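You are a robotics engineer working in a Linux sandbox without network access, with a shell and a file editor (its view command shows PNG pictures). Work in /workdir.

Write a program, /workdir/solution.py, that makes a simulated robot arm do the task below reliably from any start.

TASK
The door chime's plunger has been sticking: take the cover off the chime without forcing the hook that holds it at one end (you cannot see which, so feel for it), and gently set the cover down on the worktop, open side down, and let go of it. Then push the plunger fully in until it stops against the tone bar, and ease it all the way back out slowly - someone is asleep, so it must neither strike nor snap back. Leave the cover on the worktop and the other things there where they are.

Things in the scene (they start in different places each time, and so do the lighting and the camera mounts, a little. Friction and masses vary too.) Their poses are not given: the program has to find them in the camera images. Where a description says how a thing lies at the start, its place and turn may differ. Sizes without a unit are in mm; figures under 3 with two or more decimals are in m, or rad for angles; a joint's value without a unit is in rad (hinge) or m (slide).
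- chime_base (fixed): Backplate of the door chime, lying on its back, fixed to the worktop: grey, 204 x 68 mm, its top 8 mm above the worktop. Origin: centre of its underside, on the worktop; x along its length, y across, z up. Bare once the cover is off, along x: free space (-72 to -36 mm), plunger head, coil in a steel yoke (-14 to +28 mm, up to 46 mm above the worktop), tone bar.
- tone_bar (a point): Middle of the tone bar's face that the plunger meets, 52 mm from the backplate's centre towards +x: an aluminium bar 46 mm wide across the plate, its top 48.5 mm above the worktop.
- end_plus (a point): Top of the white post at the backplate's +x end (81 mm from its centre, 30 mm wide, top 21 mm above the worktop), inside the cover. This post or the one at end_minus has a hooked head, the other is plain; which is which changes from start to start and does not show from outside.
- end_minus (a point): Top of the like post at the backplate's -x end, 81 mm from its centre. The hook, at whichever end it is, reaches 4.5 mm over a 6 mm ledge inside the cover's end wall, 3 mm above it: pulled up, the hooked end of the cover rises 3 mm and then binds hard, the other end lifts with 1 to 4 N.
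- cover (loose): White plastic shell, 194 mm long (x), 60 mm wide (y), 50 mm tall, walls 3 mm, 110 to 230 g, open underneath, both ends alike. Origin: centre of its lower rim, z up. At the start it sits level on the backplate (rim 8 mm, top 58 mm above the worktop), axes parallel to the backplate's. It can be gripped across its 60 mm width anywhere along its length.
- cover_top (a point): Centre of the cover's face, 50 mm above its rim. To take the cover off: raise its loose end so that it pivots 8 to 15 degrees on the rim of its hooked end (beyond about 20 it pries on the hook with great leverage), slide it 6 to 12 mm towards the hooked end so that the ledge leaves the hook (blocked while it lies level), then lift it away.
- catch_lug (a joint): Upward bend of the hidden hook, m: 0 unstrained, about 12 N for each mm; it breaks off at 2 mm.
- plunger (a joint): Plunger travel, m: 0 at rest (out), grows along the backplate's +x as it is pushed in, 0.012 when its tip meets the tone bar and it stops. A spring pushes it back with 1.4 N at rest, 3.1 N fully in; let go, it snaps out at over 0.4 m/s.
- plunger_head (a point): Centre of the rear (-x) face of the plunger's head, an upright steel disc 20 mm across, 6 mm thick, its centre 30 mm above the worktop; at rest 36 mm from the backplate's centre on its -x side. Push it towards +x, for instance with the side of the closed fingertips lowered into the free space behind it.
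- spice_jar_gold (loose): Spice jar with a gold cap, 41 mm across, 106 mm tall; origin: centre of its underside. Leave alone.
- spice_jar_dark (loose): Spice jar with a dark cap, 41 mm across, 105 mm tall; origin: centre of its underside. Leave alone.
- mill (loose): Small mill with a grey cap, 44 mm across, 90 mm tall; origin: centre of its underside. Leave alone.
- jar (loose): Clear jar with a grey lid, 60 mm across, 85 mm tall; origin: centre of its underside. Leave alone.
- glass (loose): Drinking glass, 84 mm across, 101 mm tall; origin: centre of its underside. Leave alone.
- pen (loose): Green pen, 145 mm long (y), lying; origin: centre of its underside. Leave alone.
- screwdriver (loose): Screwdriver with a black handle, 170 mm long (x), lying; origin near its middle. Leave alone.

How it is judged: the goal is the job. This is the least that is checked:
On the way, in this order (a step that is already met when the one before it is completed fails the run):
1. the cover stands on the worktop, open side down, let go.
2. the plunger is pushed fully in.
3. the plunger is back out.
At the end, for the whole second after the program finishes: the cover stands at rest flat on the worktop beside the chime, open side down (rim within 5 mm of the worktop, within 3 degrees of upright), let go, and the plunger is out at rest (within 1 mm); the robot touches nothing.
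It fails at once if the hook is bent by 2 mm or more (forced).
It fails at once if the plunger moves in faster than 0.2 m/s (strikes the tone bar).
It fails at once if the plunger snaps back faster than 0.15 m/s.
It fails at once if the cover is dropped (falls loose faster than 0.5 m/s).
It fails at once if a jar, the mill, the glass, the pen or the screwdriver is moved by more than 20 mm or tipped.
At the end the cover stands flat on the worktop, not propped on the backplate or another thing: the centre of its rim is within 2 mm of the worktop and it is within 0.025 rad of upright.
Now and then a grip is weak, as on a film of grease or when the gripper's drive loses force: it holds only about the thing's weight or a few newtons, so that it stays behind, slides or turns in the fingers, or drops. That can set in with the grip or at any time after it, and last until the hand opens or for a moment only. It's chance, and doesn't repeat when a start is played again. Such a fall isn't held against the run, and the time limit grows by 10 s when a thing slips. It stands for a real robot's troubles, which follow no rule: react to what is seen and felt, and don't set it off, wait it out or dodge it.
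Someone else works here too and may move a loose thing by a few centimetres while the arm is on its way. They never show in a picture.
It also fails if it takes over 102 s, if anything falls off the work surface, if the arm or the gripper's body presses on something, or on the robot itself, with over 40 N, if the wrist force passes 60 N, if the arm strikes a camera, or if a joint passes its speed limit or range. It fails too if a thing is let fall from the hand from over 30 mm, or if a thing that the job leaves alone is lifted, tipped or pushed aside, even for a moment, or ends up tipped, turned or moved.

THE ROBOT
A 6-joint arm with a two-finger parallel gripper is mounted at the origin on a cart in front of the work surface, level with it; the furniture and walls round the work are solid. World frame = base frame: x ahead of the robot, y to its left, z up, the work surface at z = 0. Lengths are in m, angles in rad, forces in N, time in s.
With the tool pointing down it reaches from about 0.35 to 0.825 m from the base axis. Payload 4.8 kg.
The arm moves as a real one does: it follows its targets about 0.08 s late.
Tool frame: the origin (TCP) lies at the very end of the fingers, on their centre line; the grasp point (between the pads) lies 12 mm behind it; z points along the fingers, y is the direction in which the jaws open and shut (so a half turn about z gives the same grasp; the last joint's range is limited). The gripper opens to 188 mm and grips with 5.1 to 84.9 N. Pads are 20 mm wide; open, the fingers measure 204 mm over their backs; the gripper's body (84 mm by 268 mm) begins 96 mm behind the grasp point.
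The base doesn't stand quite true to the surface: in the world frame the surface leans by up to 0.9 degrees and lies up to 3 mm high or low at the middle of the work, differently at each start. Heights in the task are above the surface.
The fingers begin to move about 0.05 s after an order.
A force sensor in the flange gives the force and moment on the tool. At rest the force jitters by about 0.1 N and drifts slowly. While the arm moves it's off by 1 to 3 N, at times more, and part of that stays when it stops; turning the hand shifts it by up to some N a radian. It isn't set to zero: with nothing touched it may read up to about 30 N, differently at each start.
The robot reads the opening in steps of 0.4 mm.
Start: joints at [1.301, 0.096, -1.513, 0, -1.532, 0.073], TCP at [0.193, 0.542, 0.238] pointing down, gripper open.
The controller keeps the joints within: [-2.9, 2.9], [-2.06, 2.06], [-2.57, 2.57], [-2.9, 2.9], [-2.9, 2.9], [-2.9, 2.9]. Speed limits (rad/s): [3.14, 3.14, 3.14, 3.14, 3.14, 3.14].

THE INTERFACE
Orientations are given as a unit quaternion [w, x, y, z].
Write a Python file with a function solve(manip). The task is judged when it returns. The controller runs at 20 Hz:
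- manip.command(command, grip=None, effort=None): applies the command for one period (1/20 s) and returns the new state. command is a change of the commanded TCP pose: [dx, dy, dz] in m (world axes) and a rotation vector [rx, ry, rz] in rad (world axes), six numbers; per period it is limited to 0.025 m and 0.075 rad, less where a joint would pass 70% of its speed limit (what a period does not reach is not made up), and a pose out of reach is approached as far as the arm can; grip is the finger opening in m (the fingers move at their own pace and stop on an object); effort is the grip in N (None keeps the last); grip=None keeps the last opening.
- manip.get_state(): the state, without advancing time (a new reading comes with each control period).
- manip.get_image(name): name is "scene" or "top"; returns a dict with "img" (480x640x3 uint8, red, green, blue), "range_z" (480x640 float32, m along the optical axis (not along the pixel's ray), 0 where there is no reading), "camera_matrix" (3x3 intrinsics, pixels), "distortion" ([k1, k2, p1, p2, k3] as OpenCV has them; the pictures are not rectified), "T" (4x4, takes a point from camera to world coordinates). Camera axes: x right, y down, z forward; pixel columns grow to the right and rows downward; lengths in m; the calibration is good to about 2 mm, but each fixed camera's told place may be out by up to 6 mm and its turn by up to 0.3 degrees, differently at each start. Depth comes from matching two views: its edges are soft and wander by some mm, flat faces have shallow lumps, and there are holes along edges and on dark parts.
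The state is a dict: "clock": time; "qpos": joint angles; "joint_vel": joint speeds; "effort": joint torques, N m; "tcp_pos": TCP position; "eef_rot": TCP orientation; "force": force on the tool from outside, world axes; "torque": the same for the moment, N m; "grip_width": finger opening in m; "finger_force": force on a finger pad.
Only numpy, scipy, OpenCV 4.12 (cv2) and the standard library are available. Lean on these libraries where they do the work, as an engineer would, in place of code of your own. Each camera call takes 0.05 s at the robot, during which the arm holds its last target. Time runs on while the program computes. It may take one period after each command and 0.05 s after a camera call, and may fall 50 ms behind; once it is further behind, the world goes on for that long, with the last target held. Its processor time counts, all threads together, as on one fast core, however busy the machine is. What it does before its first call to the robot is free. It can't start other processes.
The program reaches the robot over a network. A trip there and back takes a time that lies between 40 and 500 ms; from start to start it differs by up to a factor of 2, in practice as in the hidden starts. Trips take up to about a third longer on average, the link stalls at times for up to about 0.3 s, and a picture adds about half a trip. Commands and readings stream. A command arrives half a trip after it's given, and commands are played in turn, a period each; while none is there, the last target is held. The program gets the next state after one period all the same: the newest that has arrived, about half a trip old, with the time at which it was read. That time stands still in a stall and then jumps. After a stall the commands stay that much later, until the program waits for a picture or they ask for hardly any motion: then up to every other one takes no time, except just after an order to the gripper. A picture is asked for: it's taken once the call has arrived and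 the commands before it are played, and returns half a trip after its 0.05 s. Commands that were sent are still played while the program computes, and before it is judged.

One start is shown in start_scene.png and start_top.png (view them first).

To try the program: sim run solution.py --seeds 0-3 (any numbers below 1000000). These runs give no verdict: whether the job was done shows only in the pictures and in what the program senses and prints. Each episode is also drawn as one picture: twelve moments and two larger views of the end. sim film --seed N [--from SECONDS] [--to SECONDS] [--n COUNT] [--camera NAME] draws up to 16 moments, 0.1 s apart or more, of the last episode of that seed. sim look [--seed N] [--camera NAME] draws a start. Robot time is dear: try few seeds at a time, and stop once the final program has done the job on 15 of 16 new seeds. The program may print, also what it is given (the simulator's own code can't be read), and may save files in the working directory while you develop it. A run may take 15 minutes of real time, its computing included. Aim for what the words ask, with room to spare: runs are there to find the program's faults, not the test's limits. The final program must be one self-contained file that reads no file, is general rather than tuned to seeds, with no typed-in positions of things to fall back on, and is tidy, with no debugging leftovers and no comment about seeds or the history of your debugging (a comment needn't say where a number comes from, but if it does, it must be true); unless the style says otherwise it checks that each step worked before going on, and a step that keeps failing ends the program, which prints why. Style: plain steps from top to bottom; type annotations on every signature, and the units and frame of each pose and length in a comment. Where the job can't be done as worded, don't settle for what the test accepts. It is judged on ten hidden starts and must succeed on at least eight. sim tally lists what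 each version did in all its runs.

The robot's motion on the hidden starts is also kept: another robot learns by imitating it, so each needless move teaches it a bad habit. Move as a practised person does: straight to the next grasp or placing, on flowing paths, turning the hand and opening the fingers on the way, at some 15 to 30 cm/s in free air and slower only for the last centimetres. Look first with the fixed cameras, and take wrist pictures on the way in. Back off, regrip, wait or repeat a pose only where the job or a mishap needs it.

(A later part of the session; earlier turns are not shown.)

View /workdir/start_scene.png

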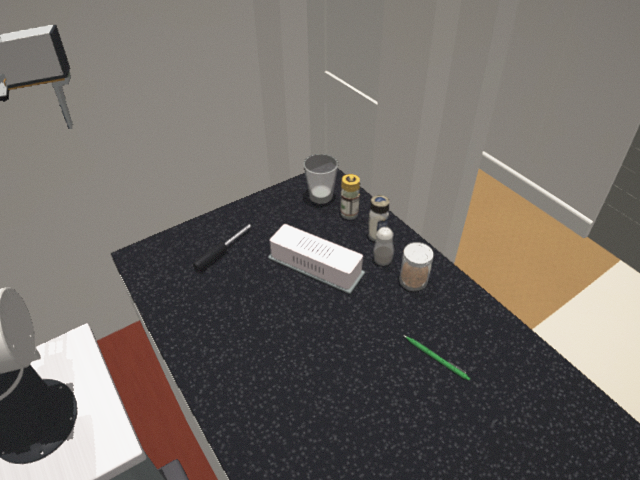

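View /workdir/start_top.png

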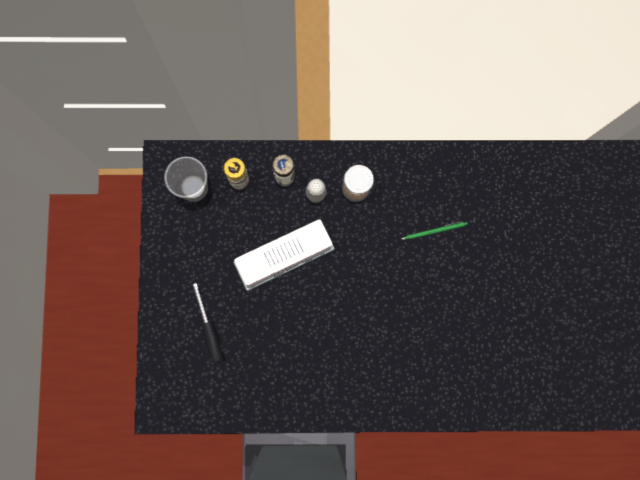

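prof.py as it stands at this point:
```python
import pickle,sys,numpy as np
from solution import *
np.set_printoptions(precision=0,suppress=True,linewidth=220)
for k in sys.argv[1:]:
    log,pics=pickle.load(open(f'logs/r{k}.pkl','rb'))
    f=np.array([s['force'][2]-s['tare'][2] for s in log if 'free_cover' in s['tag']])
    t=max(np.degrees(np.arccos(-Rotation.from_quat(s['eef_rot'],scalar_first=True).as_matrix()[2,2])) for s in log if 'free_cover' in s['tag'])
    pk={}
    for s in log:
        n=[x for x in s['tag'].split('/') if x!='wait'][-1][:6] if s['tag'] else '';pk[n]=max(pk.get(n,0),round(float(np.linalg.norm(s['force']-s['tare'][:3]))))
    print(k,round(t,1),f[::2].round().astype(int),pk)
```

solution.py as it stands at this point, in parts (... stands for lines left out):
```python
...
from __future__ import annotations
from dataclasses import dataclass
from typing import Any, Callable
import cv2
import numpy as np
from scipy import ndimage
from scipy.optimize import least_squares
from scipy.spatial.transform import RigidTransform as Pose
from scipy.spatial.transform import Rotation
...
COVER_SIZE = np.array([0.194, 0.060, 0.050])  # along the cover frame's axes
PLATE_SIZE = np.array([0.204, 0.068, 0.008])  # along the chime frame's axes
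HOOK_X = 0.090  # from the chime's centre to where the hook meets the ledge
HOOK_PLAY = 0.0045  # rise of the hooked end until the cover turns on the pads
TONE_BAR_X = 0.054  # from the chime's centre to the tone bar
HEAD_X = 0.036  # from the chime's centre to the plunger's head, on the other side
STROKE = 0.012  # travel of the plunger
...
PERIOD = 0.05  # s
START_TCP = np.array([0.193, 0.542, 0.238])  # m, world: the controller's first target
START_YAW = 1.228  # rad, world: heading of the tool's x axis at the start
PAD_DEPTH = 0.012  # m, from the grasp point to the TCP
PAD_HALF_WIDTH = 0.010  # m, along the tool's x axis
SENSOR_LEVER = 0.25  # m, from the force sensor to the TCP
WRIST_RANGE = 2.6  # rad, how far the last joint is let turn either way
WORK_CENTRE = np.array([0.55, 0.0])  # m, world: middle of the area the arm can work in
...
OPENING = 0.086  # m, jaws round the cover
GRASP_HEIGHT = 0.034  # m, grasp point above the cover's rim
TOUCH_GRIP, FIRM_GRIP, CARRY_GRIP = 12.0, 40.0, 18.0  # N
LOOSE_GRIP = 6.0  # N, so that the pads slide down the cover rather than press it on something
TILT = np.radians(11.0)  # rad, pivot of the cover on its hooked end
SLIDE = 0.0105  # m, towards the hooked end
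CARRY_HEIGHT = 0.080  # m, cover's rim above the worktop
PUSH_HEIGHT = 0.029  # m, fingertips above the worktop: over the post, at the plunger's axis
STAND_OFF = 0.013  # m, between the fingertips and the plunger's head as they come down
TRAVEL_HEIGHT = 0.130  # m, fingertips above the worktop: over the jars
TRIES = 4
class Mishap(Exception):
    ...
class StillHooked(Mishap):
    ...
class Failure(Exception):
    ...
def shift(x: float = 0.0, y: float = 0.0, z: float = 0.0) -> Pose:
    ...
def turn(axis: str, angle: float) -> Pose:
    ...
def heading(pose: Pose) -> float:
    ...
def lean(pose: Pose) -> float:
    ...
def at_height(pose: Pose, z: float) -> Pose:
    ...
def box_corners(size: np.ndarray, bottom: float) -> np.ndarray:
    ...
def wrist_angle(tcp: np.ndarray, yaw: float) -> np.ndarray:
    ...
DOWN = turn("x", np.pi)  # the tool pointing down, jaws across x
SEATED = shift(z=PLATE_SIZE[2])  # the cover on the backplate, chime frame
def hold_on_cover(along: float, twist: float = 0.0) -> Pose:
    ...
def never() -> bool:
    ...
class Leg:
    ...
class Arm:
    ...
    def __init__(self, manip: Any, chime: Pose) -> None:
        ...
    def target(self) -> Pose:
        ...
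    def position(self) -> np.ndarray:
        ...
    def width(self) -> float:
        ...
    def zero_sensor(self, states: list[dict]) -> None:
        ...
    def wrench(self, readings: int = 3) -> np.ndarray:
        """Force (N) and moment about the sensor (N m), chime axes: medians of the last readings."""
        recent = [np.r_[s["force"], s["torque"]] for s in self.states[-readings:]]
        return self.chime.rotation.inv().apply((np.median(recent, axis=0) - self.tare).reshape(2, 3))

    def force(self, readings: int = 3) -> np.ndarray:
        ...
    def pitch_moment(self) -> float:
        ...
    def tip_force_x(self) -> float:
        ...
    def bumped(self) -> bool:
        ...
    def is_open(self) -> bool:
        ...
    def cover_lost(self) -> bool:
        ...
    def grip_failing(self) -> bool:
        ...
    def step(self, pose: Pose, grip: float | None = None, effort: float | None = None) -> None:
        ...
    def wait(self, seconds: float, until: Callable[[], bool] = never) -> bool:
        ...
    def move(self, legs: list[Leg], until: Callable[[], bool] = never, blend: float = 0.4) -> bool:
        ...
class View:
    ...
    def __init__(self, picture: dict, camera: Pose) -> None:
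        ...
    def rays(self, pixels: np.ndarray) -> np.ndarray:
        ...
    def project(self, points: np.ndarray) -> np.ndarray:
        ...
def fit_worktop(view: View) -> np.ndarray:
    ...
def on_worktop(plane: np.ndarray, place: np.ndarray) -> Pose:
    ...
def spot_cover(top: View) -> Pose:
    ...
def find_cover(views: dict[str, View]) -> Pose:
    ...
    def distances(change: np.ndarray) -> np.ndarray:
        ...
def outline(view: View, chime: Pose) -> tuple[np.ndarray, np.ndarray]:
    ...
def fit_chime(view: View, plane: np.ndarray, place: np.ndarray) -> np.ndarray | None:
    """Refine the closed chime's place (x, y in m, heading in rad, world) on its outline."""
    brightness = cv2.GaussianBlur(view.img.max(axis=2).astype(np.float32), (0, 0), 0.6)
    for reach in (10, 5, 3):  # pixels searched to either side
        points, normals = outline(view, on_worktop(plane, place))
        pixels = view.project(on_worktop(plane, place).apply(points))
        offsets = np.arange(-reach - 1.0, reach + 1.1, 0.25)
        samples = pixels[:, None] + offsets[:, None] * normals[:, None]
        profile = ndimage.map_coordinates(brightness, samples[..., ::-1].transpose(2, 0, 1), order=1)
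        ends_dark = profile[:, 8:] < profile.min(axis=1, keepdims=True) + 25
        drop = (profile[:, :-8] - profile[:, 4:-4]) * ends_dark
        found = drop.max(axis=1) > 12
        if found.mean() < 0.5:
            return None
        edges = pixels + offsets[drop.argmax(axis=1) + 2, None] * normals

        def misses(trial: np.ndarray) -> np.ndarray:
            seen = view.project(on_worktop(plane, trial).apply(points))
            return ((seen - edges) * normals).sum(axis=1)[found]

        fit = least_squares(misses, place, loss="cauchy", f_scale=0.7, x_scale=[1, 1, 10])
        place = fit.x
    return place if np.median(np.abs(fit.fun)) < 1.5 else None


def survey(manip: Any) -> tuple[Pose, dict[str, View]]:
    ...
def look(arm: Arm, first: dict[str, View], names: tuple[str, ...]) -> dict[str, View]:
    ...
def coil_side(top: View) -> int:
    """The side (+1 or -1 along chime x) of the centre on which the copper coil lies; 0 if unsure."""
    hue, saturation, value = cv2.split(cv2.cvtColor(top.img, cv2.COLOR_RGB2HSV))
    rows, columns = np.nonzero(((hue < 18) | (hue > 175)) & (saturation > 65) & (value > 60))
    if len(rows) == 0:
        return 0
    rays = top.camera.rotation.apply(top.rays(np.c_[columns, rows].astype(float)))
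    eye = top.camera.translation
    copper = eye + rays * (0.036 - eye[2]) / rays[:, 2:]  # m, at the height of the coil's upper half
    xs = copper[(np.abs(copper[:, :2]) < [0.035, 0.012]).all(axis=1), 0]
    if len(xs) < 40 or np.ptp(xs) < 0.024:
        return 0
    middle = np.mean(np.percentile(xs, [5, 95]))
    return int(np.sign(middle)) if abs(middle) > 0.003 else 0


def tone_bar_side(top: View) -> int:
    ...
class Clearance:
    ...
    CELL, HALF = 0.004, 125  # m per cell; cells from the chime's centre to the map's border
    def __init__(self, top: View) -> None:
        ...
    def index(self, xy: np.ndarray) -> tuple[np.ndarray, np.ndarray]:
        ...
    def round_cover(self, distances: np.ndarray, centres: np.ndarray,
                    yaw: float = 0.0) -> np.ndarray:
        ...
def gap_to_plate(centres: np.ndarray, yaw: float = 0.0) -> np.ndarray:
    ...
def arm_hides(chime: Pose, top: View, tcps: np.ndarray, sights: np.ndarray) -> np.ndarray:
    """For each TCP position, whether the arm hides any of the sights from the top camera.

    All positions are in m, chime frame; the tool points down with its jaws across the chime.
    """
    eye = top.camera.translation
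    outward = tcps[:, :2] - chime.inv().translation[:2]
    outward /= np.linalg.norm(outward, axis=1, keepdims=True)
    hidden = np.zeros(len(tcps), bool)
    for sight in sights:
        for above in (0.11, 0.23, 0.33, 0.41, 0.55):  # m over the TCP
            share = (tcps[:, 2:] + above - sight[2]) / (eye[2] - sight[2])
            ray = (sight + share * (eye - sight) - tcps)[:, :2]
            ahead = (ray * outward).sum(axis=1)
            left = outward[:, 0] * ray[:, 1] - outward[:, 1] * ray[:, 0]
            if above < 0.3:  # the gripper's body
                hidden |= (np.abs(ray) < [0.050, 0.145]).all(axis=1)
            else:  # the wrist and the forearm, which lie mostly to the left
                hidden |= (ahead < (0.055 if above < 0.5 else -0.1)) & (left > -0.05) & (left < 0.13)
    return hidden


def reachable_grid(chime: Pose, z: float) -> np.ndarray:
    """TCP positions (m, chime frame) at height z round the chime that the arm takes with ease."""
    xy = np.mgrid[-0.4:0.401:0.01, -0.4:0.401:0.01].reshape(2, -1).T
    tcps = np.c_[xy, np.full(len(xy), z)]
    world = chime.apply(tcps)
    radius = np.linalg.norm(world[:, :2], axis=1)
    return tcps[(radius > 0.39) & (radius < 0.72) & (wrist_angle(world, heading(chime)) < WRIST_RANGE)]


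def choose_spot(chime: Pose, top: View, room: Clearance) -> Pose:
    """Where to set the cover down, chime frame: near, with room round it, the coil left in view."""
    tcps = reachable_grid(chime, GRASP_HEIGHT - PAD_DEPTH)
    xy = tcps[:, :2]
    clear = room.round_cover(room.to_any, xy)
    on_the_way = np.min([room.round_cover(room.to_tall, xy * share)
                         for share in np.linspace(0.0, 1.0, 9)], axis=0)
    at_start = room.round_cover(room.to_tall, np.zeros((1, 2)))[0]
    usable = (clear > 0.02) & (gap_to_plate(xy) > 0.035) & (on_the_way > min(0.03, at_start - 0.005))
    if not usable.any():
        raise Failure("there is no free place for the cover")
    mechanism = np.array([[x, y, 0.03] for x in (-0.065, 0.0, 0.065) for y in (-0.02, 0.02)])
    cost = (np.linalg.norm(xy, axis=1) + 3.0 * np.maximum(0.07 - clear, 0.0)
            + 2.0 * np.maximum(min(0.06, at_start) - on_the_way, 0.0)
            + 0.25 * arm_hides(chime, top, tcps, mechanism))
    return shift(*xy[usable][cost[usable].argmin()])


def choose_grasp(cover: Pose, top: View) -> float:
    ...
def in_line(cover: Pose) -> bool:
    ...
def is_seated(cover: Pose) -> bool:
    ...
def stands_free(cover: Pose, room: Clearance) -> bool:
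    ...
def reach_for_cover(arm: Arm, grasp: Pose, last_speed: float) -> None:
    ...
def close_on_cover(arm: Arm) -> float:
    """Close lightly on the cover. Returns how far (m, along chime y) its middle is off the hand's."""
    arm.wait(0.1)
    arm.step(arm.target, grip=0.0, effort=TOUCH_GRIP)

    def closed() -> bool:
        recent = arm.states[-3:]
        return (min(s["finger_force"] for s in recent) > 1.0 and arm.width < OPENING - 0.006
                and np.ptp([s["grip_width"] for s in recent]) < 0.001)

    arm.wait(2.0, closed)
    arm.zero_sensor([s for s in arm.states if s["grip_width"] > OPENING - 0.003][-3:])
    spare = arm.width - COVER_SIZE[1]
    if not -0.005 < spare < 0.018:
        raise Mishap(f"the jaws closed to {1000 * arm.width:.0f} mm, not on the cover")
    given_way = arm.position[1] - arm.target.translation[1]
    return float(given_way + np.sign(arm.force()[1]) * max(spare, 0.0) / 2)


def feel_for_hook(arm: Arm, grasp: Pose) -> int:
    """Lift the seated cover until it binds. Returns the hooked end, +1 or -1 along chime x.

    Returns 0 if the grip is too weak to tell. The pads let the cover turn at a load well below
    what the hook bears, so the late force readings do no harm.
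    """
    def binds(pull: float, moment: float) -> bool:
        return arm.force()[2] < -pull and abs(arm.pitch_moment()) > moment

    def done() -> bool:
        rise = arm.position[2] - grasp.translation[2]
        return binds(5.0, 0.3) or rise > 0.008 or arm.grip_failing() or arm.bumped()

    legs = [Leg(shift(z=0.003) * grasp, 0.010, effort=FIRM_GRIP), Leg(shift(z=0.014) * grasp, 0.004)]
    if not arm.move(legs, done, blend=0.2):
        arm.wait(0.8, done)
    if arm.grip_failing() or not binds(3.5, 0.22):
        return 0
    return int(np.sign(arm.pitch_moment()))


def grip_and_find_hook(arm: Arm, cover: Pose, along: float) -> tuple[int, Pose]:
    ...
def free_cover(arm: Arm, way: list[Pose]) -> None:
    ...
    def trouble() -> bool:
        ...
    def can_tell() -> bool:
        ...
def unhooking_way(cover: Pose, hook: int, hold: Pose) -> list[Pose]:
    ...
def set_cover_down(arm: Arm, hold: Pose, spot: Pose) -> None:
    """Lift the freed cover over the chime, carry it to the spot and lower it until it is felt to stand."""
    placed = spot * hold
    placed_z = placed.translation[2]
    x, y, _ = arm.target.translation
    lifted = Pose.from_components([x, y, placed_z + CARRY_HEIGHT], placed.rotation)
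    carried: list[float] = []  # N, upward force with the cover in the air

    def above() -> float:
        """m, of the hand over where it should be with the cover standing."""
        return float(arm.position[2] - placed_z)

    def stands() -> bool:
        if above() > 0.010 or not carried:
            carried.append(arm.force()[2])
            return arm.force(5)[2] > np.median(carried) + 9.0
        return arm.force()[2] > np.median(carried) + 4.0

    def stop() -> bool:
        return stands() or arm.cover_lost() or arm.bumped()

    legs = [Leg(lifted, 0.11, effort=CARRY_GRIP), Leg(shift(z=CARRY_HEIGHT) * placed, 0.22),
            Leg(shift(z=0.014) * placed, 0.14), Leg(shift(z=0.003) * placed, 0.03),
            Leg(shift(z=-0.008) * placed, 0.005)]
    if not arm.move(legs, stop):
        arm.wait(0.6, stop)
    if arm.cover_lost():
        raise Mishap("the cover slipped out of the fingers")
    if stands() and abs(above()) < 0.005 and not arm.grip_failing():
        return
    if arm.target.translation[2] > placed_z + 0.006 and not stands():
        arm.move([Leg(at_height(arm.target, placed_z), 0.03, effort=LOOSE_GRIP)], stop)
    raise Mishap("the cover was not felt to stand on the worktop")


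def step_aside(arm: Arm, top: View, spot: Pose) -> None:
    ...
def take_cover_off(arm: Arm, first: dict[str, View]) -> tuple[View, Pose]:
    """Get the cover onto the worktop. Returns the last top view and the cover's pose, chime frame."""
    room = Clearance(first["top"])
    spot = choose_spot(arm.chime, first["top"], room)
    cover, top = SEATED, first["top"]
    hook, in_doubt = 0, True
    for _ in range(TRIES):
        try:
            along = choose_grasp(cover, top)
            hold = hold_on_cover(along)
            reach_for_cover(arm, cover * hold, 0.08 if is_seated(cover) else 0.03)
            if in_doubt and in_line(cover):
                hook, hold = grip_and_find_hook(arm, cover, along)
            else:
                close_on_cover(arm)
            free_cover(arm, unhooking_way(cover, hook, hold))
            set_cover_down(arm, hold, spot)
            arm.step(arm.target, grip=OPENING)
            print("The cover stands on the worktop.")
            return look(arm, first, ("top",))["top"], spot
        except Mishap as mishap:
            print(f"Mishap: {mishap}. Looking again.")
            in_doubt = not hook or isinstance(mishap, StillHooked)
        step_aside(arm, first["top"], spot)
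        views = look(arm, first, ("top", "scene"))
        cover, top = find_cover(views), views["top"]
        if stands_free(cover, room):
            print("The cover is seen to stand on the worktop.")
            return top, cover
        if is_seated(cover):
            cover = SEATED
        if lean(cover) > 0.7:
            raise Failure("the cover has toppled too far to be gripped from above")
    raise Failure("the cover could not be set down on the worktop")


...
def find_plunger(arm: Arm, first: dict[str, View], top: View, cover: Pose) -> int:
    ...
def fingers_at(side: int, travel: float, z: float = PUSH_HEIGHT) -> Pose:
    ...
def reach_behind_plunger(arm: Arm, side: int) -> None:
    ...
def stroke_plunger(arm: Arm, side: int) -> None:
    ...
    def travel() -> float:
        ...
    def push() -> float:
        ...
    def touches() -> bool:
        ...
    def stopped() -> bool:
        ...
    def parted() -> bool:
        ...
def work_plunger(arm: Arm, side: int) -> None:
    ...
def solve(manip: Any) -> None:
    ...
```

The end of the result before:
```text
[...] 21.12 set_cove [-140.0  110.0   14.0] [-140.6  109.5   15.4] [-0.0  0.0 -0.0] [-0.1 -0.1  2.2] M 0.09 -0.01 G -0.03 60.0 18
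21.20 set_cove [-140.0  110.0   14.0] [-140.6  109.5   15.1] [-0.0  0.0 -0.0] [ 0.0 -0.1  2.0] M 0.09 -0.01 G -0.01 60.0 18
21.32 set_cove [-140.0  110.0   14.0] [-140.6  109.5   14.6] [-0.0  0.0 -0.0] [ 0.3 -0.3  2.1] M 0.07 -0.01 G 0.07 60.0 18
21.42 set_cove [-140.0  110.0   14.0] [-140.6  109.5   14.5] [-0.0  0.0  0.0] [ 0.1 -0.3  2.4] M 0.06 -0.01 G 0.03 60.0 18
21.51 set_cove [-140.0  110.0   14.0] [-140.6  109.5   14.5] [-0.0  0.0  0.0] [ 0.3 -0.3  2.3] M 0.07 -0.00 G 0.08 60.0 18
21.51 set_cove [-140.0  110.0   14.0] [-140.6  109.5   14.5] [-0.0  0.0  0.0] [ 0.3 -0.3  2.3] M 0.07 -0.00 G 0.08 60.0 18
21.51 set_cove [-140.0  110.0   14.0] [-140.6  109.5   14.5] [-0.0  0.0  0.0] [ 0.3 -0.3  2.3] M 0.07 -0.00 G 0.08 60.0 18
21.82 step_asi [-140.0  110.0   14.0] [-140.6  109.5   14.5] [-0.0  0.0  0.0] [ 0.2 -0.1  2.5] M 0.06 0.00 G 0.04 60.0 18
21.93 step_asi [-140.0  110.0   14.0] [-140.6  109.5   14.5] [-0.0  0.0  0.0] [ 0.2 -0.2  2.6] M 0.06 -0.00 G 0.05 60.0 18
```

```bash
cd /workdir; python3 prof.py 26977 36036 37387 11047 53756; python3 - <<'E'
s=open('solution.py').read()
def R(a,b):
    global s
    assert s.count(a)==1,a
    s=s.replace(a,b)
R('''        return self.chime.rotation.inv().apply((np.median(recent, axis=0) - self.tare).reshape(2, 3))''','''        felt = np.median(recent, axis=0) - self.tare
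        return self.chime.rotation.inv().apply(felt.reshape(2, 3))''')
R('''        samples = pixels[:, None] + offsets[:, None] * normals[:, None]
        profile = ndimage.map_coordinates(brightness, samples[..., ::-1].transpose(2, 0, 1), order=1)''','''        samples = pixels[:, None] + offsets[:, None] * normals[:, None]
        profile = ndimage.map_coordinates(brightness, [samples[..., 1], samples[..., 0]], order=1)''')
R("of the centre on which the copper coil lies; 0 if unsure","on which the copper coil lies; 0 if unsure")
R("# m, at the height of the coil's upper half","# m, level with the coil's upper half")
R('''                hidden |= (ahead < (0.055 if above < 0.5 else -0.1)) & (left > -0.05) & (left < 0.13)''','''                front = 0.055 if above < 0.5 else -0.1  # m ahead of the TCP
                hidden |= (ahead < front) & (left > -0.05) & (left < 0.13)''')
R('''    return tcps[(radius > 0.39) & (radius < 0.72) & (wrist_angle(world, heading(chime)) < WRIST_RANGE)]''','''    wrist = wrist_angle(world, heading(chime))
    return tcps[(radius > 0.39) & (radius < 0.72) & (wrist < WRIST_RANGE)]''')
R('''    usable = (clear > 0.02) & (gap_to_plate(xy) > 0.035) & (on_the_way > min(0.03, at_start - 0.005))''','''    usable = (clear > 0.02) & (gap_to_plate(xy) > 0.035)
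    usable &= on_the_way > min(0.03, at_start - 0.005)''')
R("Returns how far (m, along chime y) its middle is off the hand's.","Returns its offset from the hand, m along chime y.")
R('''    legs = [Leg(shift(z=0.003) * grasp, 0.010, effort=FIRM_GRIP), Leg(shift(z=0.014) * grasp, 0.004)]''','''    legs = [Leg(shift(z=0.003) * grasp, 0.010, effort=FIRM_GRIP),
            Leg(shift(z=0.014) * grasp, 0.004)]''')
R('''    """Lift the freed cover over the chime, carry it to the spot and lower it until it is felt to stand."""''','''    """Lift the freed cover clear, carry it to the spot and lower it until it is felt to stand.

    hold is the tool's pose in the cover frame, spot the cover's goal in the chime frame.
    """''')
R("Returns the last top view and the cover's pose, chime frame.","Returns a top view and the cover's pose, chime frame.")
open('solution.py','w').write(s)
E
awk 'length>100{print FILENAME": "FNR": "length}' solution.py; sed -n '565,900p' solution.py
```

```text
26977 10.9 [ -9 -10 -10  -9 -11 -11  -9  -7  -6  -5  -3  -3  -3  -2  -1   0   0  -2   0  -1  -1  -3  -2  -3  -3  -1  12  11  13  18  21   0   0   0   0   4   4   2   2   1   2   0   0   0  -1  -2  -1  -2  -2  -2  -2] {'reach_': 5, 'close_': 5, 'feel_f': 8, 'free_c': 24, 'step_a': 24, 'set_co': 5, 'take_c': 7, 'stroke': 11, '': 2}
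36036 9.6 [-8 -8 -8 -9 -9 -8 -7 -7 -7 -9 -7 -6 -5 -4 -2 -1 -2 -2 -2 -2 -2 -2 -2  0  0  0  0  0  0 -1 -2 -2] {'reach_': 6, 'close_': 2, 'feel_f': 8, 'free_c': 9, 'set_co': 6, 'step_a': 5, 'take_c': 5, 'stroke': 10, '': 3}
37387 9.7 [ -7  -7  -9  -9 -10  -9  -7  -4  -3  -2  -2   1   2   5   7   7   7   7   3   1  -1  -1  -1  -1] {'reach_': 11, 'close_': 4, 'feel_f': 7, 'free_c': 10, 'set_co': 4, 'step_a': 4, 'stroke': 12, '': 3}
11047 9.2 [-8 -9 -9 -8 -8 -8 -8 -7 -6 -5 -5 -3 -4 -3 -3 -2 -2 -3 -2 -2 -3 -3] {'reach_': 22, 'close_': 1, 'feel_f': 7, 'free_c': 9, 'set_co': 4, 'step_a': 4}
53756 9.8 [ -8 -10 -11 -11 -12 -11 -10  -9  -7  -6  -5  -3  -3  -2  -2  -1  -2  -2  -2  -2  -2  -2  -2] {'reach_': 4, 'close_': 3, 'feel_f': 7, 'grip_a': 1, 'free_c': 12, 'set_co': 6, 'take_c': 8, 'stroke': 10, '': 1}
    centre, yaw = cover.translation[None, :2], heading(cover)
    return bool(abs(cover.translation[2]) < 0.005 and lean(cover) < 0.09
                and gap_to_plate(centre, yaw)[0] > 0.004
                and room.round_cover(room.to_any, centre, yaw)[0] > 0.0)


# ----------------------------------------------------------------------------- the cover's steps


def reach_for_cover(arm: Arm, grasp: Pose, last_speed: float) -> None:
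    """Bring the open jaws down round the cover. grasp is the TCP pose, chime frame."""
    legs = [Leg(grasp * shift(z=grasp.translation[2] - TRAVEL_HEIGHT), 0.30, OPENING, TOUCH_GRIP),
            Leg(grasp * shift(z=-0.035), 0.16), Leg(grasp, last_speed)]
    if arm.move(legs, arm.bumped, blend=0.5):
        raise Mishap("the fingers met something on the way to the cover")


def close_on_cover(arm: Arm) -> float:
    """Close lightly on the cover. Returns its offset from the hand, m along chime y."""
    arm.wait(0.1)
    arm.step(arm.target, grip=0.0, effort=TOUCH_GRIP)

    def closed() -> bool:
        recent = arm.states[-3:]
        return (min(s["finger_force"] for s in recent) > 1.0 and arm.width < OPENING - 0.006
                and np.ptp([s["grip_width"] for s in recent]) < 0.001)

    arm.wait(2.0, closed)
    arm.zero_sensor([s for s in arm.states if s["grip_width"] > OPENING - 0.003][-3:])
    spare = arm.width - COVER_SIZE[1]
    if not -0.005 < spare < 0.018:
        raise Mishap(f"the jaws closed to {1000 * arm.width:.0f} mm, not on the cover")
    given_way = arm.position[1] - arm.target.translation[1]
    return float(given_way + np.sign(arm.force()[1]) * max(spare, 0.0) / 2)


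def feel_for_hook(arm: Arm, grasp: Pose) -> int:
    """Lift the seated cover until it binds. Returns the hooked end, +1 or -1 along chime x.

    Returns 0 if the grip is too weak to tell. The pads let the cover turn at a load well below
    what the hook bears, so the late force readings do no harm.
    """
    def binds(pull: float, moment: float) -> bool:
        return arm.force()[2] < -pull and abs(arm.pitch_moment()) > moment

    def done() -> bool:
        rise = arm.position[2] - grasp.translation[2]
        return binds(5.0, 0.3) or rise > 0.008 or arm.grip_failing() or arm.bumped()

    legs = [Leg(shift(z=0.003) * grasp, 0.010, effort=FIRM_GRIP),
            Leg(shift(z=0.014) * grasp, 0.004)]
    if not arm.move(legs, done, blend=0.2):
        arm.wait(0.8, done)
    if arm.grip_failing() or not binds(3.5, 0.22):
        return 0
    return int(np.sign(arm.pitch_moment()))


def grip_and_find_hook(arm: Arm, cover: Pose, along: float) -> tuple[int, Pose]:
    """Grip the cover (chime frame) at along (m) and feel for the hook; regrip if the grip is weak.

    Returns the hooked end and the tool's pose in the cover frame.
    """
    grasp = cover * hold_on_cover(along)
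    for _ in range(TRIES - 1):
        offset = close_on_cover(arm)
        if is_seated(cover):
            arm.chime = arm.chime * shift(y=offset)  # touch is truer than the cameras
        hook = feel_for_hook(arm, grasp)
        if hook:
            height = min(arm.target.translation[2], arm.position[2] + 0.003)  # the arm lags
            rise = height - grasp.translation[2]
            turned = max(rise - HOOK_PLAY, 0.0) / (HOOK_X - hook * along)  # rad, on the pads
            print(f"The hook is at the {'+' if hook > 0 else '-'}x end.")
            return hook, hold_on_cover(along, -hook * turned)
        print("The grip is too weak to feel the hook: letting go.")
        arm.move([Leg(grasp, 0.02, effort=LOOSE_GRIP)], blend=0.2)
        arm.step(grasp, grip=OPENING, effort=TOUCH_GRIP)
        arm.wait(1.5, arm.is_open)
    raise Mishap("the hook was not felt")


def free_cover(arm: Arm, way: list[Pose]) -> None:
    """Take the gripped cover along a way (TCP poses, chime frame) and check that it rises freely.

    The trial lift is too short to pry on the hook. On a mishap the hand goes back the way it came.
    """
    way = [arm.target] + way

    def trouble() -> bool:
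        return arm.grip_failing() or arm.bumped()

    def can_tell() -> bool:
        return trouble() or arm.position[2] > way[-1].translation[2] + 0.006

    legs = [Leg(pose, 0.018, effort=FIRM_GRIP) for pose in way[1:] + [shift(z=0.010) * way[-1]]]
    if not arm.move(legs, trouble, blend=0.3):
        arm.wait(1.0, can_tell)
    if not trouble() and arm.force()[2] > -5.5:  # little more than the cover's weight
        return
    slipped = arm.grip_failing()
    reached = int(np.argmin([np.linalg.norm(p.translation - arm.target.translation) for p in way]))
    if not arm.cover_lost():
        arm.move([Leg(pose, 0.03, effort=LOOSE_GRIP) for pose in way[reached::-1]], blend=0.2)
    raise Mishap("the grip gave way") if slipped else StillHooked("the cover did not come free")


def unhooking_way(cover: Pose, hook: int, hold: Pose) -> list[Pose]:
    """TCP poses (chime frame) that pivot the cover on its hooked end and slide it off the hook.

    There are none if the cover (chime frame) lies where the hook cannot be holding it.
    """
    rim = hook * COVER_SIZE[0] / 2  # m, cover frame
    if not hook or not in_line(cover) or cover.apply([rim, 0.0, 0.0])[2] > PLATE_SIZE[2] + 0.009:
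        return []
    pivoted = shift(rim, 0.0, PLATE_SIZE[2] + 0.001) * turn("y", hook * TILT) * shift(-rim) * hold
    already_slid = float(np.clip(hook * cover.translation[0], 0.0, SLIDE))
    return [shift(hook * slide) * pivoted for slide in (already_slid, SLIDE)]


def set_cover_down(arm: Arm, hold: Pose, spot: Pose) -> None:
    """Lift the freed cover clear, carry it to the spot and lower it until it is felt to stand.

    hold is the tool's pose in the cover frame, spot the cover's goal in the chime frame.
    """
    placed = spot * hold
    placed_z = placed.translation[2]
    x, y, _ = arm.target.translation
    lifted = Pose.from_components([x, y, placed_z + CARRY_HEIGHT], placed.rotation)
    carried: list[float] = []  # N, upward force with the cover in the air

    def above() -> float:
        """m, of the hand over where it should be with the cover standing."""
        return float(arm.position[2] - placed_z)

    def stands() -> bool:
        if above() > 0.010 or not carried:
            carried.append(arm.force()[2])
            return arm.force(5)[2] > np.median(carried) + 9.0
        return arm.force()[2] > np.median(carried) + 4.0

    def stop() -> bool:
        return stands() or arm.cover_lost() or arm.bumped()

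    legs = [Leg(lifted, 0.11, effort=CARRY_GRIP), Leg(shift(z=CARRY_HEIGHT) * placed, 0.22),
            Leg(shift(z=0.014) * placed, 0.14), Leg(shift(z=0.003) * placed, 0.03),
            Leg(shift(z=-0.008) * placed, 0.005)]
    if not arm.move(legs, stop):
        arm.wait(0.6, stop)
    if arm.cover_lost():
        raise Mishap("the cover slipped out of the fingers")
    if stands() and abs(above()) < 0.005 and not arm.grip_failing():
        return
    if arm.target.translation[2] > placed_z + 0.006 and not stands():
        arm.move([Leg(at_height(arm.target, placed_z), 0.03, effort=LOOSE_GRIP)], stop)
    raise Mishap("the cover was not felt to stand on the worktop")


def step_aside(arm: Arm, top: View, spot: Pose) -> None:
    """Let go, rise, and go to the nearest place that leaves the chime and the spot in view."""
    if not arm.cover_lost():
        arm.step(arm.target, grip=OPENING, effort=TOUCH_GRIP)
        arm.wait(0.2)
    tcps = reachable_grid(arm.chime, 0.17)
    around = np.array([[x, y, 0.05] for x in (-0.12, 0.0, 0.12) for y in (-0.06, 0.06)])
    sights = np.concatenate([around + share * spot.translation for share in (0.0, 0.5, 1.0)])
    cost = np.linalg.norm(tcps - arm.target.translation, axis=1)
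    cost += np.sum([arm_hides(arm.chime, top, tcps, sight[None]) for sight in sights], axis=0)
    arm.move([Leg(arm.target * shift(z=-0.04), 0.10), Leg(at_height(arm.target, 0.15), 0.2),
              Leg(shift(*tcps[cost.argmin()]) * DOWN, 0.30, grip=OPENING)])
    arm.wait(0.1)


def take_cover_off(arm: Arm, first: dict[str, View]) -> tuple[View, Pose]:
    """Get the cover onto the worktop. Returns a top view and the cover's pose, chime frame."""
    room = Clearance(first["top"])
    spot = choose_spot(arm.chime, first["top"], room)
    cover, top = SEATED, first["top"]
    hook, in_doubt = 0, True
    for _ in range(TRIES):
        try:
            along = choose_grasp(cover, top)
            hold = hold_on_cover(along)
            reach_for_cover(arm, cover * hold, 0.08 if is_seated(cover) else 0.03)
            if in_doubt and in_line(cover):
                hook, hold = grip_and_find_hook(arm, cover, along)
            else:
                close_on_cover(arm)
            free_cover(arm, unhooking_way(cover, hook, hold))
            set_cover_down(arm, hold, spot)
            arm.step(arm.target, grip=OPENING)
            print("The cover stands on the worktop.")
            return look(arm, first, ("top",))["top"], spot
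        except Mishap as mishap:
            print(f"Mishap: {mishap}. Looking again.")
            in_doubt = not hook or isinstance(mishap, StillHooked)
        step_aside(arm, first["top"], spot)
        views = look(arm, first, ("top", "scene"))
        cover, top = find_cover(views), views["top"]
        if stands_free(cover, room):
            print("The cover is seen to stand on the worktop.")
            return top, cover
        if is_seated(cover):
            cover = SEATED
        if lean(cover) > 0.7:
            raise Failure("the cover has toppled too far to be gripped from above")
    raise Failure("the cover could not be set down on the worktop")


# --------------------------------------------------------------------------- the plunger's steps


def find_plunger(arm: Arm, first: dict[str, View], top: View, cover: Pose) -> int:
    """The way (+1 or -1 along chime x) the plunger goes in; looks again if the hand hid it."""
    votes = coil_side(top) + tone_bar_side(top)  # both lie to that side of the centre
    if abs(votes) < 2:
        step_aside(arm, first["top"], cover)
        top = look(arm, first, ("top",))["top"]
        votes = coil_side(top) + tone_bar_side(top)
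    if votes == 0:
        raise Failure("the coil and the tone bar are not to be made out")
    return int(np.sign(votes))


def fingers_at(side: int, travel: float, z: float = PUSH_HEIGHT) -> Pose:
    """TCP pose (chime frame) with the closed fingertips' side travel (m) past the head at rest."""
    return shift(side * (travel - HEAD_X - PAD_HALF_WIDTH), 0.0, z) * DOWN


def reach_behind_plunger(arm: Arm, side: int) -> None:
    """Rise from the cover, close the fingers on the way and lower them into the free space."""
    if not arm.wait(1.5, arm.is_open):
        raise Failure("the fingers did not let go of the cover")
    over = 0.085 if arm.target.translation[2] < 0.085 else TRAVEL_HEIGHT  # m above the worktop
    legs = [Leg(fingers_at(side, -STAND_OFF, over), 0.25, grip=0.0, effort=FIRM_GRIP),
            Leg(fingers_at(side, -STAND_OFF, 0.050), 0.12), Leg(fingers_at(side, -STAND_OFF), 0.06)]
    if arm.target.translation[2] < over:
        legs.insert(0, Leg(at_height(arm.target, over), 0.14))
    if arm.move(legs, arm.bumped):
        raise Failure("the fingers met something on the way to the plunger")


def stroke_plunger(arm: Arm, side: int) -> None:
    """Push the plunger in until it is felt to stop, then let it back out on the fingertips."""
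    def travel() -> float:
        """m, of the fingertips past where the head is thought to rest."""
        return float(side * arm.position[0] + HEAD_X + PAD_HALF_WIDTH)

    def push() -> float:
        """N, of the fingertips on the head."""
        return -side * arm.tip_force_x()

    # Close in until the spring is felt. The sensor is zeroed once the readings show the hand down.
    zeroed = False

    def touches() -> bool:
        nonlocal zeroed
        if not zeroed and arm.position[2] < PUSH_HEIGHT + 0.003:
            arm.zero_sensor(arm.states[-4:])
            zeroed = True
        return zeroed and push() > 1.0

    approach = [Leg(fingers_at(side, -0.006), 0.02), Leg(fingers_at(side, 0.016), 0.010)]
    touched = arm.move(approach, touches, blend=0.2) or arm.wait(0.8, touches)
    rest = travel()

    # Push in, slowly over the last millimetres, until the force is well over the spring's.
    def stopped() -> bool:
        return push() > 6.0

    stroke = [Leg(fingers_at(side, rest + STROKE), 0.010),
              Leg(fingers_at(side, rest + STROKE + 0.011), 0.003)]
    at_stop = touched and (arm.move(stroke, stopped, blend=0.2) or arm.wait(0.8, stopped))
    depth = travel() - rest

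    # Ease back until the head has left the fingertips, noting how far it followed them.
    followed_to = travel()

    def parted() -> bool:
        nonlocal followed_to
        if push() > 0.7:
            followed_to = travel()
        return push() < 0.5 and travel() < rest - 0.0015

    back = [Leg(fingers_at(side, rest - 0.003), 0.008), Leg(fingers_at(side, rest - 0.011), 0.010)]
    if not (arm.move(back, parted, blend=0.2) or arm.wait(1.5, parted)):
        raise Mishap("the fingers were not felt to leave the plunger")
    if not at_stop or depth < STROKE - 0.004:
        raise Mishap("the plunger was not felt to go in as far as the tone bar")
    if followed_to > rest + 0.003:
        raise Mishap("the plunger stuck on its way out")
    print(f"The plunger went {1000 * depth:.1f} mm in, stopped, and followed the fingers out.")


def work_plunger(arm: Arm, side: int) -> None:
    """Stroke the plunger until one stroke is felt to be complete."""
    for _ in range(TRIES):
        try:
            return stroke_plunger(arm, side)
        except Mishap as mishap:
            print(f"Mishap: {mishap}. Trying again.")
            arm.move([Leg(fingers_at(side, -STAND_OFF), 0.010)], blend=0.2)
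            arm.wait(0.8)
    raise Failure("the plunger would not go fully in and out")


def solve(manip: Any) -> None:
    """Do the job, or print why it had to end."""
    try:
        chime, first = survey(manip)
        arm = Arm(manip, chime)
        top, cover = take_cover_off(arm, first)
        side = find_plunger(arm, first, top, cover)
        reach_behind_plunger(arm, side)
        work_plunger(arm, side)
        arm.move([Leg(at_height(arm.target, 0.10), 0.15)])
        print("Done.")
    except Failure as failure:
        print(f"Stopped: {failure}.")
```

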